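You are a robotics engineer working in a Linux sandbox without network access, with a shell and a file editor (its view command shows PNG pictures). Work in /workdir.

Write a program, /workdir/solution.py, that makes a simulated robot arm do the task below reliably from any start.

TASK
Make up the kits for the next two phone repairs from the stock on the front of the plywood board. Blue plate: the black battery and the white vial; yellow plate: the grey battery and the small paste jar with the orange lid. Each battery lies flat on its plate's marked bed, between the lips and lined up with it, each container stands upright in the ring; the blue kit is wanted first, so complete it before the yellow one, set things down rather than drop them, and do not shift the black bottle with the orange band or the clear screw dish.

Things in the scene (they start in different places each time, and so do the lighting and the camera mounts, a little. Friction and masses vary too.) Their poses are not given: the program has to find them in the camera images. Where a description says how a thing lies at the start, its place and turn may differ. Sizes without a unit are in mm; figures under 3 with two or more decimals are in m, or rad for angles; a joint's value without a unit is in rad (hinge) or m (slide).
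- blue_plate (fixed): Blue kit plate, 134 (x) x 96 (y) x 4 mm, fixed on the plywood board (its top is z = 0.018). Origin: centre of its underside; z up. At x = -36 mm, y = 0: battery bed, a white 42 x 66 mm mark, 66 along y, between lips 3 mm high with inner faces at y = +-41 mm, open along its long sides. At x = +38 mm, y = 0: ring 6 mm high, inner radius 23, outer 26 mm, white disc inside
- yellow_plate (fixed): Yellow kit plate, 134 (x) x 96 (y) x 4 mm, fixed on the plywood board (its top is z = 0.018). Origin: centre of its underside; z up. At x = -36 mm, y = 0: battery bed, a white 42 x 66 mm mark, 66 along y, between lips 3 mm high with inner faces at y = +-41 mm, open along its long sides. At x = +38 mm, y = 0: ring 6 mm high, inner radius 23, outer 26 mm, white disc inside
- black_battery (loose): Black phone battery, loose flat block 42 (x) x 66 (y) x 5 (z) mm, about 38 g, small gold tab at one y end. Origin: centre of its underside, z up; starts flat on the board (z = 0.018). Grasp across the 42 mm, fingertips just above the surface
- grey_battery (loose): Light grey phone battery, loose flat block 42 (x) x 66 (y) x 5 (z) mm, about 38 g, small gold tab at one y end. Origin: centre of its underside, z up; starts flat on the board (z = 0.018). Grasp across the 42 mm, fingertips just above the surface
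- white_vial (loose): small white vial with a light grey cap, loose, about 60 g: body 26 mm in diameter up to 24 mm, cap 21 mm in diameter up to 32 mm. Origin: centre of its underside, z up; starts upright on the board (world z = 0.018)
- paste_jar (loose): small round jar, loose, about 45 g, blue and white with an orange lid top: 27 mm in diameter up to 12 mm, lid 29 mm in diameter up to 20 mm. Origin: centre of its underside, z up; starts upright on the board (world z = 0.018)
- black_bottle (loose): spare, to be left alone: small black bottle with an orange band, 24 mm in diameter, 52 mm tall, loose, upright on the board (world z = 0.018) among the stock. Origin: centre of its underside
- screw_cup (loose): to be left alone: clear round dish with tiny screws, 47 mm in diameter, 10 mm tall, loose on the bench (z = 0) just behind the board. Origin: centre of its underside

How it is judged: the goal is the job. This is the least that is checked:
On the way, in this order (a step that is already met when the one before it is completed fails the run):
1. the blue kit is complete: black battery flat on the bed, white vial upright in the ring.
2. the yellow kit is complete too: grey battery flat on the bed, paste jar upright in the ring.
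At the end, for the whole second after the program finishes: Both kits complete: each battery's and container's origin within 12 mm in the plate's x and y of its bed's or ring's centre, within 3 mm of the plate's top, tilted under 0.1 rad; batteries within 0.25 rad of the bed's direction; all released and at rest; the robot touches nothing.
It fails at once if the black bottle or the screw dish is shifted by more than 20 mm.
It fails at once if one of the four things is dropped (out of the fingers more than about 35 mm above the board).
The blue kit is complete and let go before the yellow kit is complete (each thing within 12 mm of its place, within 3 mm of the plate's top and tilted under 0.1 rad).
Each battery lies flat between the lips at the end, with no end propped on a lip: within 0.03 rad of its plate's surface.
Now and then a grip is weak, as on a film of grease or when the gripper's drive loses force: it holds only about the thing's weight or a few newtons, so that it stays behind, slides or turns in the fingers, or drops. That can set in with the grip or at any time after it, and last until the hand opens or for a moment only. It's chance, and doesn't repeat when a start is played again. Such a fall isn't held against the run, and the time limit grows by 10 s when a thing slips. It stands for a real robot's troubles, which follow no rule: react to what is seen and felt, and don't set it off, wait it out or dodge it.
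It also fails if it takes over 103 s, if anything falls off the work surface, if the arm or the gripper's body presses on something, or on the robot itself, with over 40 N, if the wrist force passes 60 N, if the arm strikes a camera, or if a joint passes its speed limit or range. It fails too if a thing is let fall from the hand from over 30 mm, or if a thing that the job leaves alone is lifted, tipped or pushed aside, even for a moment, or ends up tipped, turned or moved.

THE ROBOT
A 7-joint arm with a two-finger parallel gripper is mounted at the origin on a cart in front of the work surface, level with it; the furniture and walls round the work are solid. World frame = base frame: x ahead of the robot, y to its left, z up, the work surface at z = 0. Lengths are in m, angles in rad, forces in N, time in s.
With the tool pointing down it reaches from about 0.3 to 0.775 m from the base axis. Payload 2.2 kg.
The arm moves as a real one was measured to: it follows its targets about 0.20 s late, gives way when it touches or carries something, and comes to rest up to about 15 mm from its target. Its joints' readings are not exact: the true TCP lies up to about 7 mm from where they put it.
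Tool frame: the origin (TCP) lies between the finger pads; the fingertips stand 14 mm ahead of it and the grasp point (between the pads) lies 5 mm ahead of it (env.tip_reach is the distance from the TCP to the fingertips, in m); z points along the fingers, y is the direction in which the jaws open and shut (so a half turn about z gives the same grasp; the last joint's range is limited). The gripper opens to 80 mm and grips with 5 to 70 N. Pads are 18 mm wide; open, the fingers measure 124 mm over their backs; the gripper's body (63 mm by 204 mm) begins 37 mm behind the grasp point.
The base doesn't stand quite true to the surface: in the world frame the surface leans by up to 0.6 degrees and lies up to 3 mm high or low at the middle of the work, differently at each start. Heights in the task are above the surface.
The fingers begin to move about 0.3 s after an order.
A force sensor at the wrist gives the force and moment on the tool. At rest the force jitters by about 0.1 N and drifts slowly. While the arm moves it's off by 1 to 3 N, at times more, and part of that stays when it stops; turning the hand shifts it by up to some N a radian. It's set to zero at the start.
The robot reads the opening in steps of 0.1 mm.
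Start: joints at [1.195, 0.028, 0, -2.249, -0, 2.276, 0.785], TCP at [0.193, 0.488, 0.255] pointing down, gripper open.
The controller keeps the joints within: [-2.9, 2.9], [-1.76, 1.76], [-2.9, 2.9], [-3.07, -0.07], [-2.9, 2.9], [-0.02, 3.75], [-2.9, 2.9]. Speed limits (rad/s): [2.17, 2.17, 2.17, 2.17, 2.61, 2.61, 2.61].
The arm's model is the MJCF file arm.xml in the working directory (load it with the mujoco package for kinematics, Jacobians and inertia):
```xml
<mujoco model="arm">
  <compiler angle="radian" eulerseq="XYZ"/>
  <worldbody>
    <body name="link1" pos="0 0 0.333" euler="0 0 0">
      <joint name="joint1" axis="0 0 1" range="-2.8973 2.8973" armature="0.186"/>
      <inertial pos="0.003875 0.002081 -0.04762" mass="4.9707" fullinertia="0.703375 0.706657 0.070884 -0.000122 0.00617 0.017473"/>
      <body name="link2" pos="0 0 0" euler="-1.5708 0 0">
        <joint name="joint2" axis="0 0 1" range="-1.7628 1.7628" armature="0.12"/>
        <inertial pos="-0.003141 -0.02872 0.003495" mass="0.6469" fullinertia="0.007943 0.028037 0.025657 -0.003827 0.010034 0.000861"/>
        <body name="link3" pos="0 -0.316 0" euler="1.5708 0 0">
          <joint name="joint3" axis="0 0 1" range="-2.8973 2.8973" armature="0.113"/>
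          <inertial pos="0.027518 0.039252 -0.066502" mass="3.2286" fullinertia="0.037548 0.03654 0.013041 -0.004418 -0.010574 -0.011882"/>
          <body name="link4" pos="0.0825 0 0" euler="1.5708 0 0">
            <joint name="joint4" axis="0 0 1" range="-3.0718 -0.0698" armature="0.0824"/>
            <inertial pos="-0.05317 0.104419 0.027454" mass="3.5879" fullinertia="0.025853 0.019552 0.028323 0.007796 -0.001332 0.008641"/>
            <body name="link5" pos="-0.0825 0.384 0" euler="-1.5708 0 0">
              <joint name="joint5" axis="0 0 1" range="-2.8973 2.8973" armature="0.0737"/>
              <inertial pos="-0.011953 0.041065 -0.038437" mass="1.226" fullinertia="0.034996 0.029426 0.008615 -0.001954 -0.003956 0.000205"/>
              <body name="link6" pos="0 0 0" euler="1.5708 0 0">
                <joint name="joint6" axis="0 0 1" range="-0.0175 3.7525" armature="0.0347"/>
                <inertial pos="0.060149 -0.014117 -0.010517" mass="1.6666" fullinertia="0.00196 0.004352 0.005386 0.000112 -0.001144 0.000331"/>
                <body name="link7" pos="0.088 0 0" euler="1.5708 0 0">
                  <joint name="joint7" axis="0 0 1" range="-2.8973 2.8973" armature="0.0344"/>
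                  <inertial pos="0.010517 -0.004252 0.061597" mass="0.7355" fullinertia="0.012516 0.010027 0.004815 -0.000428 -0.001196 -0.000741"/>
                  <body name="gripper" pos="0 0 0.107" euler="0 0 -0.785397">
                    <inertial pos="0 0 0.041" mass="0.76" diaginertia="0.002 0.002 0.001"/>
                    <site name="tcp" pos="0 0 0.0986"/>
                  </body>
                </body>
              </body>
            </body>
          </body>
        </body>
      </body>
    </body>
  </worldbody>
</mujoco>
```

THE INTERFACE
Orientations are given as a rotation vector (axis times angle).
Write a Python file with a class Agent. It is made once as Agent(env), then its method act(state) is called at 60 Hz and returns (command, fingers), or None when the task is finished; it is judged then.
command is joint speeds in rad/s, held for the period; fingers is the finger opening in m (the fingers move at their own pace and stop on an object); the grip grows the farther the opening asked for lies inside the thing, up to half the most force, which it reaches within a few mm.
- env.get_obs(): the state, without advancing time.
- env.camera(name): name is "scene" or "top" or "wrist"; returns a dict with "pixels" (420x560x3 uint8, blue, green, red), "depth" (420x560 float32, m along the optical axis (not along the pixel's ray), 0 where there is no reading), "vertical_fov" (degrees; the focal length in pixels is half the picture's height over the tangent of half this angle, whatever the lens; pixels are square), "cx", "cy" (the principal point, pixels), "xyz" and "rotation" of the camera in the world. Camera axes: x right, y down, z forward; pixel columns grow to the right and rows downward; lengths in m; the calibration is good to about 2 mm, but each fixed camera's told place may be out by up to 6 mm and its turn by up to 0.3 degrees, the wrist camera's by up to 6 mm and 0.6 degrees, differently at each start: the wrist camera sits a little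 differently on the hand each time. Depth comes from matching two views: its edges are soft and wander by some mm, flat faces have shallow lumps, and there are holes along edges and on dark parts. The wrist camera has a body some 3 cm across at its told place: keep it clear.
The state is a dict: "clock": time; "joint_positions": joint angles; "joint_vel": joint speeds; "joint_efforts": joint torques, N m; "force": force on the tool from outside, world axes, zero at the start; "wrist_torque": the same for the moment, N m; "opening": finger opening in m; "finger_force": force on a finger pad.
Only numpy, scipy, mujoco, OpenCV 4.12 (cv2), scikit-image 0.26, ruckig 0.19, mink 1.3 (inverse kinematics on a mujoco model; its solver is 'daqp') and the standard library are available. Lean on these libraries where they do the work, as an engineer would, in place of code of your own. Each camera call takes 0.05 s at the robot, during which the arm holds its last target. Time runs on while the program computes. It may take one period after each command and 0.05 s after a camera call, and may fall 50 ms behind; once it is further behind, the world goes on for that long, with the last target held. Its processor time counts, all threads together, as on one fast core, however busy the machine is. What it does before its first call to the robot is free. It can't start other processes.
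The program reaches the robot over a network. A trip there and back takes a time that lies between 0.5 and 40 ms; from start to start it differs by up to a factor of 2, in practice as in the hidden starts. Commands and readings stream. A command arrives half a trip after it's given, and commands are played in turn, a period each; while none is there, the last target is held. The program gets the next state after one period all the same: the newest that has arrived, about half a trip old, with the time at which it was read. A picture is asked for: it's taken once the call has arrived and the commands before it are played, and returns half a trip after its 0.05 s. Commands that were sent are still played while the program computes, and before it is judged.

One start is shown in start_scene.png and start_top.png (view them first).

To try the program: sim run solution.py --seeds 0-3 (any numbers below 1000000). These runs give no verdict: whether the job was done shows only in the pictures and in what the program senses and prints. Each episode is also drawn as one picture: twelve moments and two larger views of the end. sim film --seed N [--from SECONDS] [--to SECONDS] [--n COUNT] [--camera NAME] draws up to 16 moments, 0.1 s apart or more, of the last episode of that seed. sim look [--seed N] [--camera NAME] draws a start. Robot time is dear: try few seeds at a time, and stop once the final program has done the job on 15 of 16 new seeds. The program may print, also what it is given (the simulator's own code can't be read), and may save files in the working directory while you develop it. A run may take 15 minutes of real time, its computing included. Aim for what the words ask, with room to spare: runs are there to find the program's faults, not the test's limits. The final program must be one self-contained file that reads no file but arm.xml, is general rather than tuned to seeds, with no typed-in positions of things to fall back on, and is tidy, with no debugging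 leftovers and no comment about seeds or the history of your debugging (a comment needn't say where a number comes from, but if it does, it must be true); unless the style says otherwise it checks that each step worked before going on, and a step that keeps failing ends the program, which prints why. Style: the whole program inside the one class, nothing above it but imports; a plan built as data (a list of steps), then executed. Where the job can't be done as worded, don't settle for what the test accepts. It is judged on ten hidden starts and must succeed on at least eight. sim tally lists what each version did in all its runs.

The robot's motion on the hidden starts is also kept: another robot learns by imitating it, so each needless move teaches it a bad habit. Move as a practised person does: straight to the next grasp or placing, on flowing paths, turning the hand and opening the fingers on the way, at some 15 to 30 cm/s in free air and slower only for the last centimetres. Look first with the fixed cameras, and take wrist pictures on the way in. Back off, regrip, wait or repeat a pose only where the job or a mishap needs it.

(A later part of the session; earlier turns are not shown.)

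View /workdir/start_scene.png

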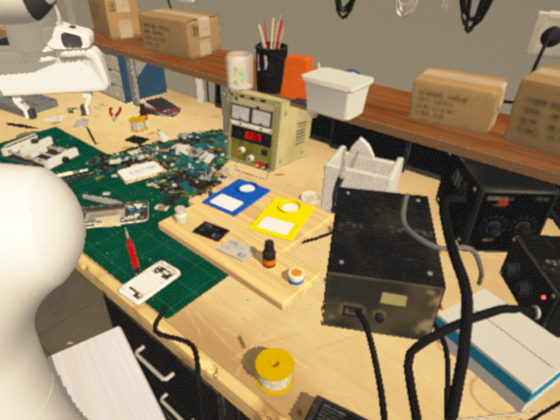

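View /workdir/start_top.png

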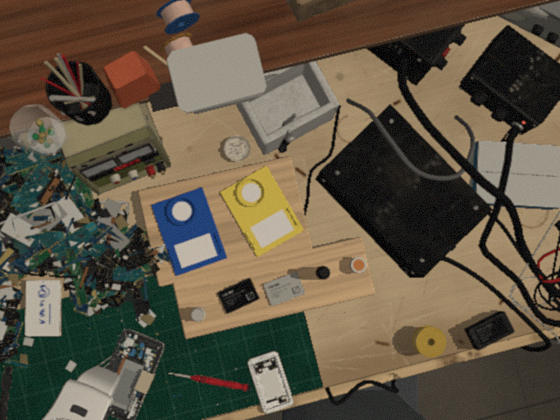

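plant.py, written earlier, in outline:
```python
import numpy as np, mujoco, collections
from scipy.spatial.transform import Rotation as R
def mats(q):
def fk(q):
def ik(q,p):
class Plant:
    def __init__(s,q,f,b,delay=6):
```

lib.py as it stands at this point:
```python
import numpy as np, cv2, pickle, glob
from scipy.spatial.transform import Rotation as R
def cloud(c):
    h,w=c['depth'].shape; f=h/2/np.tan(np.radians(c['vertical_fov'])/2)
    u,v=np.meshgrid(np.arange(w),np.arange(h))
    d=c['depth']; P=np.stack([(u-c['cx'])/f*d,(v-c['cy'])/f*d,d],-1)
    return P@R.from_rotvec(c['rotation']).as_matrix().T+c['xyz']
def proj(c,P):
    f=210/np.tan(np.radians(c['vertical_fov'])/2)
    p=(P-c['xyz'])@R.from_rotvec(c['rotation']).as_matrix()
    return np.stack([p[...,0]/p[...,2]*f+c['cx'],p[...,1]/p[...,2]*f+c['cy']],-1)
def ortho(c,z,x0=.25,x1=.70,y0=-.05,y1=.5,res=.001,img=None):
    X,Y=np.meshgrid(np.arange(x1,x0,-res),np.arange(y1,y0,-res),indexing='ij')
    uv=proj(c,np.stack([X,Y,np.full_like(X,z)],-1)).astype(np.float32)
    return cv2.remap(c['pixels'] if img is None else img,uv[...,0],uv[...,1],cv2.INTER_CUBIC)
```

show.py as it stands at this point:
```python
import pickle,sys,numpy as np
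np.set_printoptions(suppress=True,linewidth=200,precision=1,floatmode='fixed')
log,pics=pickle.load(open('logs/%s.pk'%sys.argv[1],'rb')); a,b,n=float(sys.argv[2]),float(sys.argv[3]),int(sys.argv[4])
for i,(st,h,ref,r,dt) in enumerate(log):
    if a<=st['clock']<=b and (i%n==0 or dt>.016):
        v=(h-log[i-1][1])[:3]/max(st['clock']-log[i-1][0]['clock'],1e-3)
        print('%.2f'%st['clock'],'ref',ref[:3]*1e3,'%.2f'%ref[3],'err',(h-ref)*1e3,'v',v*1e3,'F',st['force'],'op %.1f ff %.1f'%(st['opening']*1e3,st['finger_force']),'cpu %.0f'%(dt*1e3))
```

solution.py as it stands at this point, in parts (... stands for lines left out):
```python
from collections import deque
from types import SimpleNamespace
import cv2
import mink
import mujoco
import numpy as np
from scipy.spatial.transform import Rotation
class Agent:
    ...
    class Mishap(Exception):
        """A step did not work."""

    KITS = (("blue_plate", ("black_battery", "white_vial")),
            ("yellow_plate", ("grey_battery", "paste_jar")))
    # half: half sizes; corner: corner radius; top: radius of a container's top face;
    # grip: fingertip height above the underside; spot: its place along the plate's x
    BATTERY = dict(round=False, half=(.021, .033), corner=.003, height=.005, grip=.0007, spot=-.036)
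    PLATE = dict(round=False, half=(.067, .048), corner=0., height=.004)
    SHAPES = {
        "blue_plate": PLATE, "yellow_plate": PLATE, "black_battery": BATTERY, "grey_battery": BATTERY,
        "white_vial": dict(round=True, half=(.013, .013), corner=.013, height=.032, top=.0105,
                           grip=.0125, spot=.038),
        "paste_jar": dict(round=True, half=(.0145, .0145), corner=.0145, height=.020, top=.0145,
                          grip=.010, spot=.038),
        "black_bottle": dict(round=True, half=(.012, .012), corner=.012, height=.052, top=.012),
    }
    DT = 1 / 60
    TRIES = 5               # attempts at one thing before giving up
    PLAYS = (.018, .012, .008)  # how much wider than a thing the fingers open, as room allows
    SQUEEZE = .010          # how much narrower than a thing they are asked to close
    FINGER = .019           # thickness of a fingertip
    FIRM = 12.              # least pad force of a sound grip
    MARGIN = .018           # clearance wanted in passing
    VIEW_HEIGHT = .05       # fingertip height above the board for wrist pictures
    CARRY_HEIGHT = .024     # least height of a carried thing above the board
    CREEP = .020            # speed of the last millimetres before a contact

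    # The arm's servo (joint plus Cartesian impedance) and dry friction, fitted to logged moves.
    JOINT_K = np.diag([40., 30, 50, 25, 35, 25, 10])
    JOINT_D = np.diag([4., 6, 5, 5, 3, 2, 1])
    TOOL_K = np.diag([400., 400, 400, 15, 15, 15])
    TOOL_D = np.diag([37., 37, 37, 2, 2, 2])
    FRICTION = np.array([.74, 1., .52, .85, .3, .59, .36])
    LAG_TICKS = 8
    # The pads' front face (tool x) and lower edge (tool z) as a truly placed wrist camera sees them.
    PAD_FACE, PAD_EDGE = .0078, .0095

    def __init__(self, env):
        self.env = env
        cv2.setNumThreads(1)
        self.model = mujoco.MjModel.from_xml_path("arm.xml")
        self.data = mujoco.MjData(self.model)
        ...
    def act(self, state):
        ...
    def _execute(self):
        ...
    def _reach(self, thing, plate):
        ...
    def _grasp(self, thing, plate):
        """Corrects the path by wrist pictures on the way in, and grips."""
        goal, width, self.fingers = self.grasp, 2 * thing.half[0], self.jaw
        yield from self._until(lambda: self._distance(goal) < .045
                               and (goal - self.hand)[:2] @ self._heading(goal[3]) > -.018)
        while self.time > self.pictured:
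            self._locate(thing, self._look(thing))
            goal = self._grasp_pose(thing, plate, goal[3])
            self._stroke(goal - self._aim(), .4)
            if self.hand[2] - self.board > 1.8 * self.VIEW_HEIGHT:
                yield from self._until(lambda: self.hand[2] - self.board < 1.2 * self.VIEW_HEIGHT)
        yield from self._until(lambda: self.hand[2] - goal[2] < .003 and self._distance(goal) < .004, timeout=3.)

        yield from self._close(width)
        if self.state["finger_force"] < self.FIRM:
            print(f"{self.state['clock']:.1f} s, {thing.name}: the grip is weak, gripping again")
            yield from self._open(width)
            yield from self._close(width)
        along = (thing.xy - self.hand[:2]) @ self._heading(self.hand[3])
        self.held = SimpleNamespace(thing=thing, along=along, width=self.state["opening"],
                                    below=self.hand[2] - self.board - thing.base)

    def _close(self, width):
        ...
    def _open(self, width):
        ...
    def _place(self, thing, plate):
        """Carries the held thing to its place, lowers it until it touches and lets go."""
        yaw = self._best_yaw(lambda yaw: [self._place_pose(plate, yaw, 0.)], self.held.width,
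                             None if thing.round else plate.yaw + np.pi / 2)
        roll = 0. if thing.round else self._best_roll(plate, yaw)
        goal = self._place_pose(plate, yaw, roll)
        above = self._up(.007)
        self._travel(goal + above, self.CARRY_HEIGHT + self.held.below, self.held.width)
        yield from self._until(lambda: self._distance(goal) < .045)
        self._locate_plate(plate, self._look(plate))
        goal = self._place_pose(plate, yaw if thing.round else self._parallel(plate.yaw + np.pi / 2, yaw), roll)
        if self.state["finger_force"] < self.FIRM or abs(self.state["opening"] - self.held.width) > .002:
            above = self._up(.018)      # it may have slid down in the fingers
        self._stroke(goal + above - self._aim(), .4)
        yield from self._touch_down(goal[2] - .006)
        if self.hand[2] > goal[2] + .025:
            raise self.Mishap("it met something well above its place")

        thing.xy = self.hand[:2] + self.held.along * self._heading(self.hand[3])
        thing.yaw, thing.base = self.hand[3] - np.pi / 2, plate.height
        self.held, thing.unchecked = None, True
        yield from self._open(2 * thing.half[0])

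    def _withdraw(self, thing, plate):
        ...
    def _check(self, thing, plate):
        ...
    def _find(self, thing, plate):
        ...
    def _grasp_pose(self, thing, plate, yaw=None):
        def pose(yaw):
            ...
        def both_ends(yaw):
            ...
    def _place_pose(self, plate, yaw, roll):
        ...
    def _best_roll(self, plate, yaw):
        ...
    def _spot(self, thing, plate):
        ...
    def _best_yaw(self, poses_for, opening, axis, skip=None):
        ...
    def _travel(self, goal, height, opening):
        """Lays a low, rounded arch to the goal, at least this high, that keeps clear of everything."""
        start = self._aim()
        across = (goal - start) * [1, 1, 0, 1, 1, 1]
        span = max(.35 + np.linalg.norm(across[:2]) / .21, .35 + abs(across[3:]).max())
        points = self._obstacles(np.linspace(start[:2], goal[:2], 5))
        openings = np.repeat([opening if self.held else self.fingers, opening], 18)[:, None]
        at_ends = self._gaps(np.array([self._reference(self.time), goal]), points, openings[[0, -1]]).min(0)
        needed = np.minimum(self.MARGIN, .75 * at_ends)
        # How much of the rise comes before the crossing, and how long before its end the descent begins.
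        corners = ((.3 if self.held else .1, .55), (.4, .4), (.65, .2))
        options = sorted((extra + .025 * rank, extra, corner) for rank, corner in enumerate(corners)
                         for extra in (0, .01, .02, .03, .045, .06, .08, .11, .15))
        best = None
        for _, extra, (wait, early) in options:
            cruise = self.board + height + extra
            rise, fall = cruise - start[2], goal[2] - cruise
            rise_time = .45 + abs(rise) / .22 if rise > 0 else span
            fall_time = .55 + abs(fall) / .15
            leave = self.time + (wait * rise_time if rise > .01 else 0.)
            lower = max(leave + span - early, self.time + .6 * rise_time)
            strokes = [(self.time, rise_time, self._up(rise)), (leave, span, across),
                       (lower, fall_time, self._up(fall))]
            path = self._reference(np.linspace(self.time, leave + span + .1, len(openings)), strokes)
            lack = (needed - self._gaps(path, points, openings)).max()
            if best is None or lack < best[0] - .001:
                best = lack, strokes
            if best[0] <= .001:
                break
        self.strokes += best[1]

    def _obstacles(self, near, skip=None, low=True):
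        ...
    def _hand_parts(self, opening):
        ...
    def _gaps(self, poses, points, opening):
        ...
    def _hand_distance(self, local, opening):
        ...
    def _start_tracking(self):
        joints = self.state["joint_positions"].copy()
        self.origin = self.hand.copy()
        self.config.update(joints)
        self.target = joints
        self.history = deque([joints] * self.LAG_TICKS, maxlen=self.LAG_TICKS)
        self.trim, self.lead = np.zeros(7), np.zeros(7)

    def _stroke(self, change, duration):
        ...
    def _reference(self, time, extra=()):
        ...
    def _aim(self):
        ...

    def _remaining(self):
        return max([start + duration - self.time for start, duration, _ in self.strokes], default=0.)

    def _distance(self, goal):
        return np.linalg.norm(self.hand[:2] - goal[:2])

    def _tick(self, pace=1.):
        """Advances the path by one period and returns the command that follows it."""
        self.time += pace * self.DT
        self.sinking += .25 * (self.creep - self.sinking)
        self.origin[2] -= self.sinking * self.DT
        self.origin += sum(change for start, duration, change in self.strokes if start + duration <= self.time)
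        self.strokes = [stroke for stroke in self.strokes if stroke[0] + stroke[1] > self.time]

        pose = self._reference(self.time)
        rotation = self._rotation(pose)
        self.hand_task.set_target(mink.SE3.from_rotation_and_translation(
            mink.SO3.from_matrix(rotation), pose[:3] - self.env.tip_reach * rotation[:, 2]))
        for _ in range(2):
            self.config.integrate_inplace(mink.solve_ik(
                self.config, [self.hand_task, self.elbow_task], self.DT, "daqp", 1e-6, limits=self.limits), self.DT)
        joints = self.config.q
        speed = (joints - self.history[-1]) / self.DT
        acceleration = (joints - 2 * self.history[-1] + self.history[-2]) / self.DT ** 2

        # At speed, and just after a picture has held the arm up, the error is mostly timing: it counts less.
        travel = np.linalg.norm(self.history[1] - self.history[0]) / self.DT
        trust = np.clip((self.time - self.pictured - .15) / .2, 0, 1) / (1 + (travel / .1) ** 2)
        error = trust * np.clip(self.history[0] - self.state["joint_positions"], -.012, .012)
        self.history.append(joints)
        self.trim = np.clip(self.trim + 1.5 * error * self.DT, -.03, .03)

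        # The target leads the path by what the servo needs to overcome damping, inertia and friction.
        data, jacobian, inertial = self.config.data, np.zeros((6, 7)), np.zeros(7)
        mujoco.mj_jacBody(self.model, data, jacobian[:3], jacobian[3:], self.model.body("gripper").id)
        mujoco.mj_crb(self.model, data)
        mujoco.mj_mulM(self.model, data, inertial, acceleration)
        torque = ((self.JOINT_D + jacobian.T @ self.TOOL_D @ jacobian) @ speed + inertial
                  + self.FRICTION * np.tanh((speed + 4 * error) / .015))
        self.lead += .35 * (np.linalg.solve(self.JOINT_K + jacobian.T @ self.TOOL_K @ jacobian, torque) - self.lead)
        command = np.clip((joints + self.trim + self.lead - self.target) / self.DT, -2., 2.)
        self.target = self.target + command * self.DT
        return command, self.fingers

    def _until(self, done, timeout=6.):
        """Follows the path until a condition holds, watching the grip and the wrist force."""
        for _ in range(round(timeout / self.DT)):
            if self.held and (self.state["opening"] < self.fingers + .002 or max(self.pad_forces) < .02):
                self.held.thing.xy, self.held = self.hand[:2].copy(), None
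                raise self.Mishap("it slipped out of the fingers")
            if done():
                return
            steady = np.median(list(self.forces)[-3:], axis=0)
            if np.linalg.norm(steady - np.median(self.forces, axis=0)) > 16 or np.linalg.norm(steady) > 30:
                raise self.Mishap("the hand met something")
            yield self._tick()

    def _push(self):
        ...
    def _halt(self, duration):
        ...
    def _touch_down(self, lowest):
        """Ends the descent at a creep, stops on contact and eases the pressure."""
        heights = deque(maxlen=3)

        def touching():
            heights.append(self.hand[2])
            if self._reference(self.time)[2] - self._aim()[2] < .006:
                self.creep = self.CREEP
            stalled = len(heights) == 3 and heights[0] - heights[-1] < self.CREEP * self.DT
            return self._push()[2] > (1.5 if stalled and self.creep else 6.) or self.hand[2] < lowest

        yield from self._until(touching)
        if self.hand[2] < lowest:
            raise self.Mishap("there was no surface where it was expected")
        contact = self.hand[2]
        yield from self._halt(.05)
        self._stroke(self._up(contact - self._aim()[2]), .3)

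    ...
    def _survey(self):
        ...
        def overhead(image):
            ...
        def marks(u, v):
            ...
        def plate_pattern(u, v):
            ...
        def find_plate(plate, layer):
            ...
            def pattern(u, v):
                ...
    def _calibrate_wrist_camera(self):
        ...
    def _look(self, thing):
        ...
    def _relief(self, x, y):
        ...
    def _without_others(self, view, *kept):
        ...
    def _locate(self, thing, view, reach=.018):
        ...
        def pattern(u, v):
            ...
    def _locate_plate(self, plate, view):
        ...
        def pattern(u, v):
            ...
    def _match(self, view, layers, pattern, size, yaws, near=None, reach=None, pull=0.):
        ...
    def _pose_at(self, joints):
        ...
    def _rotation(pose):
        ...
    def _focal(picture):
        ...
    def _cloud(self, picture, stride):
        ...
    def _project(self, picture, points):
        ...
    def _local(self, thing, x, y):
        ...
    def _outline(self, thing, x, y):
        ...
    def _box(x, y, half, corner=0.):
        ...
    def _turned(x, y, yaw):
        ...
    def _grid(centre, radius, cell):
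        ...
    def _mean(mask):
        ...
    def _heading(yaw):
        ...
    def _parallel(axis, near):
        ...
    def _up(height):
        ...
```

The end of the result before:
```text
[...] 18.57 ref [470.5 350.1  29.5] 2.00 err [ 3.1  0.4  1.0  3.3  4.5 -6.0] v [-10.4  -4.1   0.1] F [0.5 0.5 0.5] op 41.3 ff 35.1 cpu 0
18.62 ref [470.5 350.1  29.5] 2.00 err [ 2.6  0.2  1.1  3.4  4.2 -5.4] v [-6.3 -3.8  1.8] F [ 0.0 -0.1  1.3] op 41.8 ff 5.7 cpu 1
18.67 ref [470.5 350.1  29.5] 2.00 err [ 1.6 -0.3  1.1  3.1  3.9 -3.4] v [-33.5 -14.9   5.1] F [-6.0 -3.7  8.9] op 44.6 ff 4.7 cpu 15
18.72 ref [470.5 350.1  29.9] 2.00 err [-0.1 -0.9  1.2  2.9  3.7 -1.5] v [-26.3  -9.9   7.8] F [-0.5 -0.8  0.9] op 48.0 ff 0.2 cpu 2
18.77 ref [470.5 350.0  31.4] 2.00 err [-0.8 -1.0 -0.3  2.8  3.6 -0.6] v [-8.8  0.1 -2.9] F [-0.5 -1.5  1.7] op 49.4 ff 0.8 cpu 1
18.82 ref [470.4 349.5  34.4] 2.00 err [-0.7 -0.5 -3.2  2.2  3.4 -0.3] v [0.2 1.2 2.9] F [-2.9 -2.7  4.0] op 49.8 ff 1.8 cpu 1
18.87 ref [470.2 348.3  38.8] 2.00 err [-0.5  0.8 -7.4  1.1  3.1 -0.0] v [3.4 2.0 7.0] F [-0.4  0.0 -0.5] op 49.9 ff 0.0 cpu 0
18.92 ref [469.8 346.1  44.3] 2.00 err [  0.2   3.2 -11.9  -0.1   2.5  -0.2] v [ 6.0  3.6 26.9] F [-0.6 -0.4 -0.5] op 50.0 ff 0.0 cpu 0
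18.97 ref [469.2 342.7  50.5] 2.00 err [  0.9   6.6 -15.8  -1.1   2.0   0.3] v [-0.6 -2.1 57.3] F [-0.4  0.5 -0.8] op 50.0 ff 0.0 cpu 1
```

```bash
cd /workdir; python - <<'E'
s=open('solution.py').read()
def rep(a,b):
    global s
    assert s.count(a)==1,(a,s.count(a))
    s=s.replace(a,b)
rep('''    def _tick(self, pace=1.):
        """Advances the path by one period and returns the command that follows it."""
''','''    def _tick(self, pace=1.):
        """The next command. The path goes on while a picture is taken, and the target catches up after it."""
        missed = round((self.state["clock"] - self.clock) / self.DT) - 1
        self.clock = self.state["clock"]
        for _ in range(min(missed, self.MISS)):
            self.backlog += self._advance(pace)
        self.backlog += (step := self._advance(pace))
        command = np.clip((step + self.CATCH * (self.backlog - step)) / self.DT, -2., 2.)
        self.backlog -= command * self.DT
        return command, self.fingers

    def _advance(self, pace):
        """Advances the path by one period and returns the change of joint target that follows it."""
''')
rep("""        command = np.clip((joints + self.trim + self.lead - self.target) / self.DT, -2., 2.)
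        self.target = self.target + command * self.DT
        return command, self.fingers
""","""        previous, self.target = self.target, joints + self.trim + self.lead
        return self.target - previous
""")
rep("self.trim, self.lead = np.zeros(7), np.zeros(7)","self.trim, self.lead, self.backlog = np.zeros((3, 7))\n        self.clock = self.state[\"clock\"]")
rep("(self.time - self.pictured - .15) / .2","(self.time - self.pictured - self.BL) / .2")
rep("    LAG_TICKS = 8\n","    LAG_TICKS = 8\n    MISS, CATCH, BL = 5, .35, .15\n")
rep("rise_time = .45 + abs(rise) / .22 if rise > 0 else span","rise_time = max(.45 + abs(rise) / .22, span if rise < 0 else 0.)")
open('solution.py','w').write(s)
E
cat > tune7.py <<'E'
from plant import *
import solution,sys,collections
from multiprocessing import Pool
class Env: tip_reach=.0136
def run(par,seed):
    rg=np.random.default_rng(seed)
    a=solution.Agent(Env()); a.MISS,a.CATCH,a.BL=par
    q=np.array([1.195,0.028,0,-2.249,0,2.276,.785])
    pl=Plant(q,np.array([.82,1.15,.55,1,.4,.66,.39])*rg.uniform(.88,1.12,7),np.array([0,.45,-.2,-.26,0.2,0,.05])*rg.uniform(.5,1.3,7),rg.integers(6,8))
    S=dict(t=0,T=q.copy(),pause=0)
    def obs(qq): a.state=dict(joint_positions=qq,clock=S['t']); a.hand=a._pose_at(qq)
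    obs(q); a._start_tracking(); a.board=0.02; a._obstacles=lambda *x,**k:np.array([[2.,2,0]])
    def tick():
        c=a._tick()[0]
        for i in range(S['pause']): pl.step(S['T']); S['t']+=1/60
        S['pause']=0; S['T']=S['T']+c/60; qq=pl.q.copy(); pl.step(S['T']); S['t']+=1/60; obs(qq)
    def pause(): a.pictured=a.time; S['pause']=rg.integers(4,8)
    out=[];out2=[]
    for k in range(4):
        g=np.array([rg.uniform(.35,.42),rg.uniform(.08,.38),.021,rg.uniform(1.7,2.3),0,0]); s0=a.hand
        a._travel(g+a._up(.005),.05 if k else .1,.05); a.strokes.append((a.time+a._remaining()-.25,.6,a._up(-.005)))
        if k:
            while a.hand[2]<s0[2]+.016: tick()
            pause(); tick()
        while a._distance(g)>.04: tick()
        pause(); c=np.r_[rg.normal(0,.003,2),0,0,0,0]; g=g+c; a._stroke(c,.4)
        if k==0:
            while a.hand[2]>.08: tick()
            pause()
        while a.hand[2]-g[2]>.003: tick()
        E=[]
        for i in range(30): tick(); E.append(a.hand-g)
        E=np.array(E)*1e3
        out.append([np.hypot(*E[0,:2]),np.hypot(*E[27,:2]),E[27,2],E[:,2].min()])
        g=np.array([rg.uniform(.47,.55),rg.uniform(.18,.38),.025,rg.uniform(1.7,2.3),0,0])
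        a._travel(g+a._up(.007),.025,.05)
        while a._distance(g)>.045: tick()
        pause()
        while a.hand[2]>g[2]:
            if a._reference(a.time)[2]-a._aim()[2]<.006: a.creep=.02
            z=a.hand[2]; tick()
        out[-1]+=[np.hypot(*(a.hand-g)[:2])*1e3,(z-a.hand[2])*6e4]
        a.creep=0; a._stroke(a._up(g[2]-a._aim()[2]),.3)
        for i in range(25): tick()
    return out
def f(par):
    o=np.concatenate([run(par,s) for s in range(5)]); return par,o.mean(0),o.std(0),abs(o).max(0)
P=[(0,.35,.15),(3,.35,.15),(4,.35,.2),(5,.35,.25),(7,.35,.25),(7,.2,.25),(7,.6,.25),(4,.2,.25)]
with Pool(4) as p:
    for r in p.map(f,P): print(r[0],'\n ',r[1],r[2],r[3])
E
OMP_NUM_THREADS=1 OPENBLAS_NUM_THREADS=1 python tune7.py
```

```text
(0, 0.35, 0.15) 
  [ 2.01  1.76  0.26  0.22  2.5  16.91] [0.62 0.24 0.54 0.54 0.61 3.72] [ 3.65  2.3   1.59  1.56  3.48 23.19]
(3, 0.35, 0.15) 
  [ 2.04  1.67  0.2   0.18  2.09 14.8 ] [0.61 0.32 0.5  0.51 0.68 3.9 ] [ 3.3   2.24  1.7   1.7   3.3  21.03]
(4, 0.35, 0.2) 
  [ 2.05  1.55  0.11  0.09  1.96 14.94] [0.64 0.41 0.5  0.52 0.65 3.74] [ 3.32  2.22  1.69  1.69  3.19 20.49]
(5, 0.35, 0.25) 
  [ 2.04  1.44  0.01 -0.04  1.93 15.2 ] [0.72 0.43 0.48 0.46 0.67 3.66] [ 3.42  2.17  1.4   1.21  3.25 20.33]
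(7, 0.35, 0.25) 
  [ 2.08  1.36 -0.18 -0.23  1.89 15.62] [0.75 0.44 0.49 0.49 0.76 3.66] [ 3.59  2.14  1.01  1.06  3.2  20.67]
(7, 0.2, 0.25) 
  [ 2.17  1.25 -0.46 -0.52  1.94 15.89] [0.68 0.47 0.5  0.51 0.84 3.81] [ 3.56  1.99  1.21  1.39  3.06 20.65]
(7, 0.6, 0.25) 
  [ 2.01  1.4  -0.01 -0.04  1.81 15.45] [0.79 0.44 0.51 0.51 0.74 3.55] [ 3.76  2.06  1.36  1.27  3.25 20.63]
(4, 0.2, 0.25) 
  [ 2.04  1.48 -0.14 -0.18  2.07 15.44] [0.64 0.41 0.52 0.52 0.74 4.05] [ 3.08  2.22  1.51  1.42  3.32 21.17]
```

```bash
cd /workdir; python - <<'E'
s=open('solution.py').read()
def rep(a,b):
    global s
    assert s.count(a)==1,(a,s.count(a))
    s=s.replace(a,b)
rep("    MISS, CATCH, BL = 5, .35, .15\n","")
rep("self.MISS","6"); rep("self.CATCH",".35"); rep("self.BL",".25")
rep("grip=.0007","grip=.001")
rep("""            if self._reference(self.time)[2] - self._aim()[2] < .006:
""","""            aim = self._aim()
            if self._reference(self.time)[2] - aim[2] < .006 and self._distance(aim) < .0035:
""")
rep("self._up(contact - self._aim()[2]), .3)","self._up(contact + .0007 - self._aim()[2]), .25)")
rep("""        if self.state["finger_force"] < self.FIRM or abs(self.state["opening"] - self.held.width) > .002:
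""","""        if self.held.slack:
""")
rep("""width=self.state["opening"],""","""width=self.state["opening"], slack=False,""")
rep("""            if done():
""","""            if self.held and (self.state["finger_force"] < self.FIRM or self.state["opening"] < self.held.width - .002):
                self.held.slack = True
            if done():
""")
rep("axis=0)) > 16 or","axis=0)) > 20 or")
open('solution.py','w').write(s)
E
cat > inject.py <<'E'

_Dev=Agent
class Agent(_Dev):
    """test only: lets each thing go once at a random moment of its carry"""
    def __init__(s,env):
        super().__init__(env); s.rg=np.random.default_rng(); s.done=set(); s.when=None; s.until=-1
    def act(s,st):
        r=super().act(st)
        if r is None: return r
        if s.held and s.held.thing.name not in s.done and s.held.thing.name in WHO:
            s.done.add(s.held.thing.name); s.when=st['clock']+s.rg.uniform(-.1,.9); s.w=s.held.width
        if s.when and st['clock']>s.when:
            s.when=None; s.until=st['clock']+.07; print('   INJECT %.2f'%st['clock'])
        return (r[0],s.w+.002) if st['clock']<s.until else r
E
cat > inj.sh <<'E'
(cat solution.py devtail.py; echo "WHO='$2'"; cat inject.py) > dev.py; sim run dev.py --seeds $1
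E
sh inj.sh 8-10 "black_battery white_vial grey_battery paste_jar" | grep -v ' plate '
```

```text
seed 8: ran (18.29 s, 0.28 s of it while the program computed)
  peaks (forces smoothed over 0.04 s; joint_speed as a share of its limit): {'wrist_N': 8.53, 'joint_speed': 0.58}
  printed:
       1.67 locate black_battery [8.  2.4] 0.005 base -0.1 tilt 0.001 score 0.93 h 100 board 21.2
       2.05 locate black_battery [-0.9 -0.7] 0.001 base -0.1 tilt 0.001 score 0.96 h 59 board 20.8
       held along 0.2 below 0.2 width 41.5 yaw 1.95 F 0.3
       INJECT 3.93
    4.5 s, black_battery: it slipped out of the fingers
       6.00 locate black_battery [6.6 3. ] 0.193 base 3.8 tilt 0.005 score 0.94 h 92 board 21.0
       held along -0.1 below 1.3 width 41.3 yaw 2.15 F 0.5
       touch -0.2 mm above expected, push [-3.2 -1.  14.4] ff 35.0 roll 0.00
       9.63 locate black_battery [-0.2  0.7] -0.005 base 3.9 tilt 0.001 score 0.76 h 16 board 20.6
    9.6 s, black_battery set down: -0.3, +0.9 mm off its place, turned +0.00 rad, tilted 0.001 rad
       10.03 locate white_vial [-0.5 -3.7] 0.000 base 0.3 tilt 0.014 score 0.69 h 57 board 20.0
       held along -0.1 below 11.9 width 25.3 yaw 2.14 F 0.3
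       INJECT 12.06
    12.6 s, white_vial: it slipped out of the fingers
    14.3 s, white_vial: it is not to be seen where it was expected
    15.1 s, white_vial: it is not to be seen where it was expected
    16.0 s, white_vial: it is not to be seen where it was expected
    16.8 s, white_vial: it is not to be seen where it was expected
    Stopped: white_vial failed 5 times, last because it is not to be seen where it was expected
    log 403644 [-1.  -1.3 -2.3]
seed 9: ran (18.53 s, 0.38 s of it while the program computed)
  peaks (forces smoothed over 0.04 s; joint_speed as a share of its limit): {'wrist_N': 12.74, 'joint_speed': 0.62}
  printed:
       2.15 locate black_battery [ 0.4 -2.5] 0.037 base -0.1 tilt 0.008 score 0.94 h 101 board 19.7
       2.57 locate black_battery [-0.9 -0.8] 0.006 base -0.1 tilt 0.002 score 0.96 h 58 board 19.9
       held along -0.5 below 0.6 width 41.5 yaw 2.23 F 5.3
       INJECT 4.40
    4.9 s, black_battery: it slipped out of the fingers
       6.65 locate black_battery [ 0.4 -1.5] -0.088 base 3.8 tilt 0.002 score 0.92 h 93 board 19.3
       held along -0.4 below 1.6 width 41.4 yaw 2.14 F 0.1
       touch -2.1 mm above expected, push [-6.8 -5.4  9.3] ff 43.6 roll -0.00
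       10.07 locate black_battery [ 0.2 -0.2] -0.004 base 4.0 tilt 0.002 score 0.91 h 18 board 19.6
    10.1 s, black_battery set down: -0.2, -1.4 mm off its place, turned -0.00 rad, tilted 0.002 rad
       10.80 locate white_vial [-1.2 -3.7] 0.000 base 0.5 tilt 0.022 score 0.86 h 43 board 19.8
       held along -0.5 below 11.9 width 25.3 yaw 1.78 F 0.3
       INJECT 12.40
    12.9 s, white_vial: it slipped out of the fingers
    14.6 s, white_vial: it is not to be seen where it was expected
    15.4 s, white_vial: it is not to be seen where it was expected
    16.2 s, white_vial: it is not to be seen where it was expected
    17.1 s, white_vial: it is not to be seen where it was expected
    Stopped: white_vial failed 5 times, last because it is not to be seen where it was expected
    log 406858 [-0.6  3.1 -1.7]
seed 10: ran (36.41 s, 0.3 s of it while the program computed)
  peaks (forces smoothed over 0.04 s; joint_speed as a share of its limit): {'wrist_N': 9.34, 'joint_speed': 0.61}
  printed:
       1.99 locate black_battery [ 6.3 -2.5] 0.021 base -0.1 tilt 0.002 score 0.92 h 98 board 22.8
       2.39 locate black_battery [-0.4 -1. ] -0.009 base -0.1 tilt 0.003 score 0.95 h 60 board 22.5
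       held along -0.1 below 0.3 width 41.5 yaw 2.00 F 2.6
       INJECT 4.40
       touch 2.7 mm above expected, push [1.3 1.4 6.5] ff 7.0 roll -0.00
       5.72 locate black_battery [3.7 2.4] 0.000 base 3.9 tilt 0.002 score 0.64 h 14 board 22.3
    5.7 s, black_battery set down: +6.3, +0.2 mm off its place, turned +0.01 rad, tilted 0.002 rad
       6.12 locate white_vial [-0.7 -3.8] 0.000 base 0.4 tilt 0.025 score 0.70 h 55 board 21.8
       held along -0.1 below 11.4 width 25.3 yaw 1.97 F 0.4
       INJECT 8.13
       touch 19.7 mm above expected, push [-1.3 -1.3 10.5] ff 8.7 roll -0.01
       9.57 locate white_vial [-1.4 -4.1] -0.988 base 6.9 tilt 0.265 score 0.79 h 41 board 22.2
    9.6 s, white_vial: it lies -5.6, -2.5 mm off its place, turned +0.00 rad, tilted 0.265 rad
       10.77 locate white_vial [ 0.2 -0.2] 0.000 base 6.9 tilt 0.218 score 0.82 h 90 board 22.2
       held along -1.1 below 12.7 width 25.8 yaw 2.56 F 0.3
       touch 2.9 mm above expected, push [-4.4 -1.5 12.1] ff 34.7 roll 0.00
       14.29 locate white_vial [-2.9 -0.6] -0.991 base 4.4 tilt 0.011 score 0.85 h 33 board 22.3
    14.3 s, white_vial set down: -3.7, +0.6 mm off its place, turned +0.00 rad, tilted 0.011 rad
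       14.94 locate grey_battery [ 0.2 -1.9] 0.022 base -0.0 tilt 0.001 score 0.95 h 65 board 22.7
       held along -0.3 below 1.2 width 41.5 yaw 2.11 F 0.2
    16.8 s, grey_battery: it slipped out of the fingers
       INJECT 16.81
       18.43 locate grey_battery [ 2.6 -0.9] 0.136 base -0.1 tilt 0.003 score 0.94 h 90 board 23.2
       held along -0.5 below 0.8 width 41.5 yaw 2.26 F 0.5
       touch -0.7 mm above expected, push [-0.4 -0.7  2.3] ff 35.0 roll -0.00
       22.61 locate grey_battery [-0.3  0.7] -0.008 base 3.9 tilt 0.001 score 0.63 h 14 board 23.1
    22.6 s, grey_battery set down: +0.5, +0.7 mm off its place, turned -0.01 rad, tilted 0.001 rad
       22.88 locate paste_jar [-0.3 -2.3] 0.000 base -0.4 tilt 0.014 score 0.82 h 47 board 22.9
       held along 0.5 below 9.8 width 27.6 yaw 2.17 F 0.4
       INJECT 24.45
    25.0 s, paste_jar: it slipped out of the fingers
       26.62 locate paste_jar [-36.7 -20.1] 0.000 base -0.5 tilt 0.015 score 0.82 h 90 board 23.5
       held along -0.4 below 10.3 width 27.6 yaw 2.81 F 0.3
    28.9 s, paste_jar: it slipped out of the fingers
       30.52 locate paste_jar [-2.9 -1.6] 0.000 base -0.4 tilt 0.010 score 0.79 h 90 board 23.5
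       held along -0.2 below 9.9 width 27.6 yaw 2.88 F 0.2
       touch -0.2 mm above expected, push [-2.3 -1.3  9.4] ff 35.0 roll 0.00
       34.82 locate paste_jar [ 0.5 -0. ] -1.678 base 3.6 tilt 0.027 score 0.84 h 31 board 23.0
    34.8 s, paste_jar set down: -0.8, +1.4 mm off its place, turned +0.00 rad, tilted 0.027 rad
    Both kits are complete.
    log 422024 [-3.8 -2.8  2.1]
seed 8 drawn, picture: /workdir/pics/film_26_8.png
seed 9 drawn, picture: /workdir/pics/film_26_9.png
seed 10 drawn, picture: /workdir/pics/film_26_10.png
3 run
```

```bash
cd /workdir; python - <<'E'
from lib import *
ims=[]
for k in ('403644','406858'):
    log,pics=pickle.load(open('logs/%s.pk'%k,'rb')); c=pics[-1]['p']
    z=cloud(c)[...,2]; zz=cv2.applyColorMap(np.clip((z-.015)/.04*255,0,255).astype(np.uint8),cv2.COLORMAP_JET); zz[c['depth']==0]=0
    ims.append(np.hstack([c['pixels'],zz]))
cv2.imwrite('a.png',np.vstack(ims))
E
python show.py 422024 16.1 16.9 3; python show.py 422024 28.2 29 3
```

View /workdir/a.png

```text
16.12 ref [376.2 279.1  23.6] 2.12 err [ 0.1  0.4  0.2 -4.8 -0.5  0.5] v [ 0.1 -0.7 -0.3] F [-0.1 -0.4 -0.0] op 57.9 ff 0.0 cpu 1
16.18 ref [376.2 279.1  23.6] 2.12 err [ 0.1  0.4  0.2 -4.4 -0.5  0.5] v [1.5 0.2 1.2] F [ 0.1 -0.4  0.1] op 53.9 ff 0.0 cpu 0
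16.23 ref [376.2 279.1  23.6] 2.12 err [ 0.1  0.4  0.2 -3.9 -0.5  0.5] v [-0.8 -0.6 -0.9] F [-0.2 -0.5 -0.0] op 49.1 ff 0.0 cpu 1
16.27 ref [376.2 279.1  23.6] 2.12 err [ 0.1  0.4  0.2 -3.6 -0.5  0.6] v [-1.7 -0.7 -1.1] F [-0.2 -0.3 -0.2] op 44.3 ff 0.0 cpu 0
16.32 ref [376.2 279.1  23.7] 2.12 err [ 0.1  0.4  0.2 -3.5 -0.5  0.6] v [-1.4 -0.4 -0.5] F [-0.1 -0.5  0.0] op 41.3 ff 35.0 cpu 1
16.38 ref [376.2 279.1  24.4] 2.12 err [ 0.1  0.4 -0.5 -3.4 -0.5  0.5] v [-0.1 -1.1 -0.5] F [-0.1 -0.4 -0.1] op 41.2 ff 35.0 cpu 2
16.43 ref [376.2 279.1  26.3] 2.12 err [ 0.1  0.4 -2.5 -3.4 -0.5  0.5] v [-0.2 -0.5 -0.4] F [-0.1 -0.3  0.1] op 41.2 ff 35.0 cpu 0
16.48 ref [376.2 279.1  29.8] 2.12 err [ 0.1  0.4 -5.9 -3.4 -0.5  0.5] v [1.6 0.7 1.7] F [-0.1 -0.2 -0.4] op 41.2 ff 35.0 cpu 1
16.52 ref [376.3 279.1  34.6] 2.12 err [  0.2   0.5 -10.3  -3.4  -0.6  -0.4] v [ 5.7  3.4 15.3] F [ 0.0 -0.3 -0.9] op 41.8 ff 8.3 cpu 1
16.57 ref [377.0 279.6  40.4] 2.12 err [ -0.3   0.1 -14.5  -3.6  -0.7  -1.1] v [ 1.7  2.0 40.6] F [ 0.2 -0.2 -1.5] op 41.9 ff 3.8 cpu 0
16.62 ref [378.9 280.9  46.7] 2.12 err [ -2.2  -1.2 -17.7  -4.3  -0.7  -1.2] v [ 2.2  1.9 74.9] F [-0.3  0.2 -1.0] op 41.9 ff 3.5 cpu 1
16.68 ref [382.4 283.3  53.0] 2.12 err [ -5.5  -3.4 -19.2  -5.5  -0.7  -1.2] v [  6.4   4.2 104.5] F [-0.6  0.0  0.1] op 41.8 ff 3.5 cpu 0
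16.73 ref [387.6 286.9  58.5] 2.12 err [ -9.7  -6.3 -18.6  -7.2  -0.7  -1.6] v [ 25.8  18.2 128.8] F [-0.8 -0.3 -0.1] op 40.2 ff 0.3 cpu 0
16.77 ref [394.4 291.6  62.9] 2.12 err [-14.5  -9.4 -16.2  -8.4  -0.7  -2.5] v [ 50.6  38.0 140.3] F [-1.4 -0.4  0.1] op 34.9 ff 0.0 cpu 1
16.82 ref [401.8 296.6  65.7] 2.12 err [-18.1 -11.7 -11.9  -8.6  -0.8  -3.6] v [ 86.0  63.7 139.2] F [-1.6  0.3  0.8] op 33.0 ff 0.0 cpu 5
16.88 ref [407.5 300.5  66.9] 2.13 err [-18.3 -11.6  -6.6  -7.5  -0.9  -4.9] v [121.6  89.8 121.4] F [-1.1 -0.7  1.0] op 32.3 ff 0.0 cpu 4
28.20 ref [392.6 335.8  33.0] 2.81 err [-0.7 -0.5  0.3 -0.6 -0.3  1.1] v [1.6 0.5 1.1] F [-0.2 -0.2  0.3] op 46.6 ff 0.0 cpu 0
28.25 ref [392.6 335.8  33.0] 2.81 err [-0.7 -0.5  0.3 -0.5 -0.3  1.2] v [-1.1 -0.8 -1.4] F [ 0.1 -0.3  0.3] op 43.6 ff 0.0 cpu 1
28.30 ref [392.6 335.8  33.0] 2.81 err [-0.7 -0.5  0.3 -0.5 -0.2  1.1] v [-1.4  1.1 -0.1] F [ 0.1 -0.6  0.1] op 39.3 ff 0.0 cpu 0
28.35 ref [392.6 335.8  33.0] 2.81 err [-0.7 -0.5  0.3 -0.6 -0.2  1.1] v [ 0.8 -2.0 -0.4] F [ 0.2 -0.2  0.0] op 34.5 ff 0.0 cpu 0
28.40 ref [392.6 335.8  33.0] 2.81 err [-0.7 -0.5  0.3 -0.5 -0.2  1.1] v [0.5 0.6 1.1] F [-0.1 -0.2  0.1] op 29.6 ff 0.0 cpu 0
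28.45 ref [392.6 335.8  33.1] 2.81 err [-0.7 -0.5  0.3 -0.5 -0.2  1.0] v [-0.3  1.5  0.3] F [ 0.2 -0.4 -0.2] op 27.6 ff 35.0 cpu 1
28.50 ref [392.6 335.8  33.7] 2.81 err [-0.7 -0.5 -0.4 -0.6 -0.2  1.0] v [-0.9  0.8  0.0] F [ 0.3 -0.2 -0.1] op 27.6 ff 35.0 cpu 4
28.55 ref [392.6 335.8  35.6] 2.81 err [-0.6 -0.5 -2.2 -0.6 -0.2  1.0] v [ 0.7 -0.5 -0.1] F [ 0.1 -0.2 -0.2] op 27.6 ff 35.0 cpu 0
28.60 ref [392.6 335.8  38.7] 2.81 err [-0.7 -0.5 -5.4 -0.5 -0.2  1.0] v [-0.2  1.6  0.5] F [ 0.3 -0.5 -0.4] op 27.6 ff 35.0 cpu 0
28.65 ref [392.8 335.9  43.1] 2.81 err [-0.6 -0.4 -9.4 -0.9  0.1  0.5] v [ 5.4  3.8 12.4] F [ 0.0 -0.2 -1.3] op 28.2 ff 8.2 cpu 0
28.70 ref [393.7 336.2  48.2] 2.81 err [ -1.2  -0.4 -13.1  -3.3   0.7  -0.4] v [ 8.0  7.1 37.6] F [ 0.0 -0.4 -1.5] op 28.6 ff 1.6 cpu 0
28.75 ref [395.9 336.9  53.5] 2.82 err [ -3.0  -0.9 -15.5  -9.1   0.9  -0.8] v [ 9.9  7.3 68.7] F [-0.5 -1.1 -1.2] op 28.6 ff 1.1 cpu 0
28.80 ref [399.8 338.3  58.5] 2.83 err [ -6.3  -1.7 -16.2 -19.1   1.1  -1.2] v [12.2 11.3 94.6] F [ 0.3 -0.7 -1.3] op 28.1 ff 0.9 cpu 0
28.85 ref [405.4 340.3  62.7] 2.84 err [-10.8  -3.1 -15.0 -32.2   1.6  -2.0] v [ 30.1  11.9 114.3] F [-0.2 -1.1 -0.8] op 22.4 ff 0.0 cpu 0
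28.90 ref [412.1 342.6  65.4] 2.86 err [-15.1  -4.5 -11.8 -43.7   2.0  -2.6] v [ 59.2  21.7 119.0] F [-0.2 -0.7  0.9] op 20.2 ff 0.0 cpu 0
28.95 ref [417.6 344.5  66.7] 2.88 err [-16.3  -5.0  -7.3 -47.3   2.5  -3.3] v [ 98.2  34.9 112.1] F [-1.3 -0.7  0.6] op 19.4 ff 0.0 cpu 2
29.00 ref [421.1 345.7  67.2] 2.88 err [-13.4  -4.0  -2.9 -40.6   3.1  -4.2] v [137.0  45.3  88.7] F [0.4 0.0 0.5] op 19.1 ff 0.0 cpu 0
```

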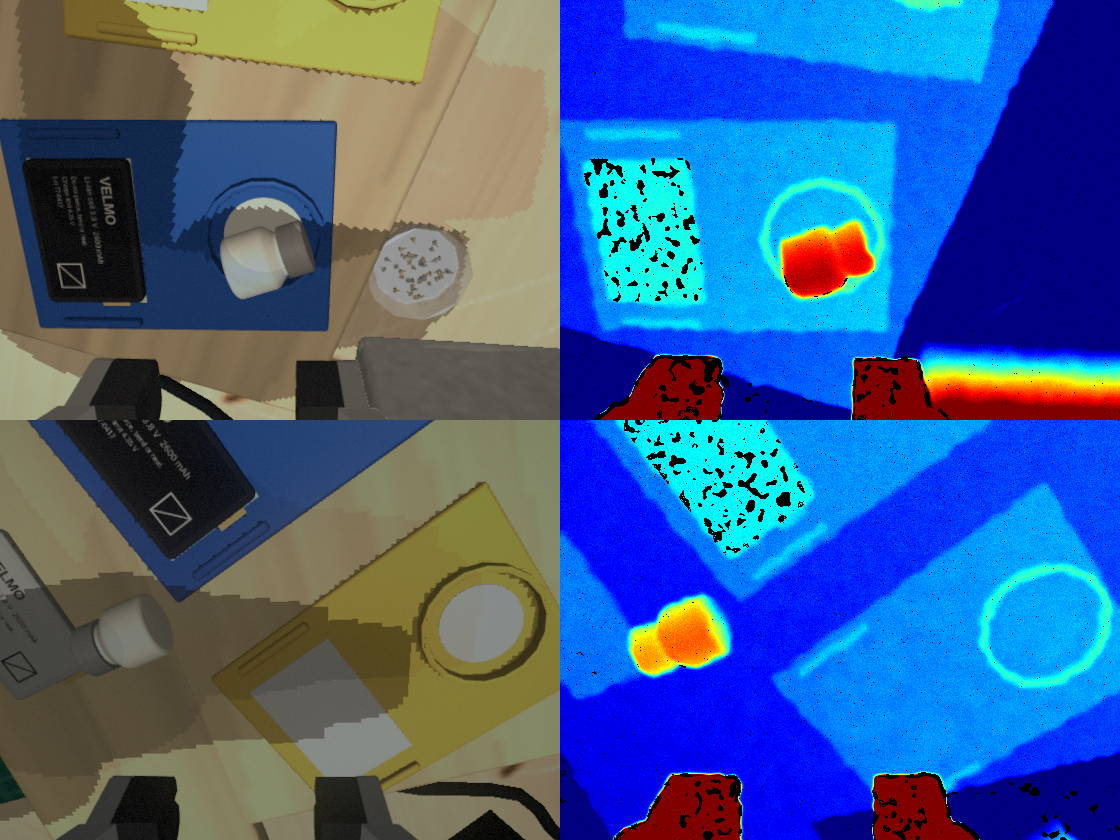

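```bash
cd /workdir; python - <<'E'
from lib import *
for k in ('403644','406858'):
    log,pics=pickle.load(open('logs/%s.pk'%k,'rb'))
    for p in pics[-4:]:
        c=p['p']; P=cloud(c); m=(c['depth']>.14)&(P[...,2]>.042)&(P[...,2]<.06); m[330:]=0
        print(k,p['state']['clock'],np.median(P[m],0).round(4),m.sum())
import solution
class Env: tip_reach=.0136
np.set_printoptions(suppress=True,precision=2,linewidth=200)
for xy in ((.56,.22),(.52,.38)):
 for dy in (-.8,-.4,0,.4,.8):
  for p in (-.8,-.95):
    a=solution.Agent(Env()); q=np.array([1.195,0.028,0,-2.249,0,2.276,.785]); a.state=dict(joint_positions=q,clock=0); a.hand=a._pose_at(q); a._start_tracking()
    a._stroke(np.array([.42,.25,.1,2,0,0])-a.hand,1)
    while a.strokes: a._advance(1)
    a._stroke(np.array([*xy,.035,np.arctan2(xy[1],xy[0])+dy,p,0])-a._aim(),2.5); Q=[]
    while a.strokes: a._advance(1); Q.append(a.config.q)
    print(xy,dy,p,Q[-1],'vmax',abs(np.diff(Q,axis=0)).max()*60,np.abs(a._pose_at(Q[-1])-a._aim()).max().round(4))
E
```

```text
403644 14.3083 [0.5651 0.2612 0.05  ] 4811
403644 15.1417 [0.565 0.261 0.05 ] 4595
403644 15.975 [0.565  0.2611 0.0499] 4647
403644 16.8083 [0.5652 0.2613 0.05  ] 4628
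406858 14.5667 [0.4339 0.2591 0.0446] 3187
406858 15.4083 [0.4338 0.2592 0.0446] 3078
406858 16.2417 [0.4337 0.259  0.0446] 3175
406858 17.075 [0.4338 0.2593 0.0446] 3096
(0.56, 0.22) -0.8 -0.8 [ 0.47  0.6  -0.04 -1.9  -1.37  2.58  2.82] vmax 262.2412114452096 0.072
(0.56, 0.22) -0.8 -0.95 [ 0.52  0.66 -0.05 -1.75 -1.4   2.47  2.82] vmax 259.07652093079895 0.1112
(0.56, 0.22) -0.4 -0.8 [ 0.31  0.59  0.04 -1.91 -1.78  2.85  2.82] vmax 247.5073168991485 0.0697
(0.56, 0.22) -0.4 -0.95 [ 0.33  0.62  0.07 -1.8  -1.8   2.76  2.82] vmax 240.074074440725 0.1098
(0.56, 0.22) 0 -0.8 [ 0.4   0.61 -0.07 -1.98  2.82  2.89 -2.03] vmax 2.7090443948379272 0.0315
(0.56, 0.22) 0 -0.95 [ 0.31  0.57 -0.05 -2.1   2.82  2.66 -2.11] vmax 2.7631761787885667 0.0564
(0.56, 0.22) 0.4 -0.8 [ 0.37  0.59  0.   -2.08  2.34  2.74 -1.89] vmax 1.8691405858736765 0.0
(0.56, 0.22) 0.4 -0.95 [ 0.32  0.59 -0.   -2.14  2.46  2.54 -2.04] vmax 1.9800573335698468 0.0
(0.56, 0.22) 0.8 -0.8 [ 0.29  0.6   0.   -2.08  1.75  2.54 -1.71] vmax 1.3514420023541884 0.0
(0.56, 0.22) 0.8 -0.95 [ 0.24  0.62  0.   -2.1   1.87  2.39 -1.86] vmax 1.4601903142196893 0.0
(0.52, 0.38) -0.8 -0.8 [ 1.05  0.92 -0.08 -1.89  1.39  3.67  0.42] vmax 62.364774157181245 0.1124
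(0.52, 0.38) -0.8 -0.95 [ 0.76  0.8  -0.04 -1.59 -1.41  2.47  2.82] vmax 270.6936032018046 0.0871
(0.52, 0.38) -0.4 -0.8 [ 0.57  0.7   0.03 -1.78 -1.78  2.85  2.82] vmax 254.77450850564122 0.0504
(0.52, 0.38) -0.4 -0.95 [ 0.58  0.77  0.06 -1.62 -1.81  2.77  2.82] vmax 246.42506096245543 0.0888
(0.52, 0.38) 0 -0.8 [ 0.68  0.71 -0.07 -1.81  2.82  2.97 -2.01] vmax 2.631209365391687 0.0278
(0.52, 0.38) 0 -0.95 [ 0.61  0.67 -0.06 -1.91  2.82  2.75 -2.07] vmax 2.711788010886691 0.0458
(0.52, 0.38) 0.4 -0.8 [ 0.64  0.67 -0.   -1.94  2.24  2.78 -1.77] vmax 1.7540540604205068 0.0
(0.52, 0.38) 0.4 -0.95 [ 0.59  0.66 -0.   -2.    2.41  2.6  -1.96] vmax 1.9059086771551037 0.0
(0.52, 0.38) 0.8 -0.8 [ 0.56  0.68  0.   -1.95  1.67  2.56 -1.6 ] vmax 1.2739494966120812 0.0
(0.52, 0.38) 0.8 -0.95 [ 0.51  0.7  -0.   -1.96  1.82  2.41 -1.77] vmax 1.4015650433720839 0.0
```

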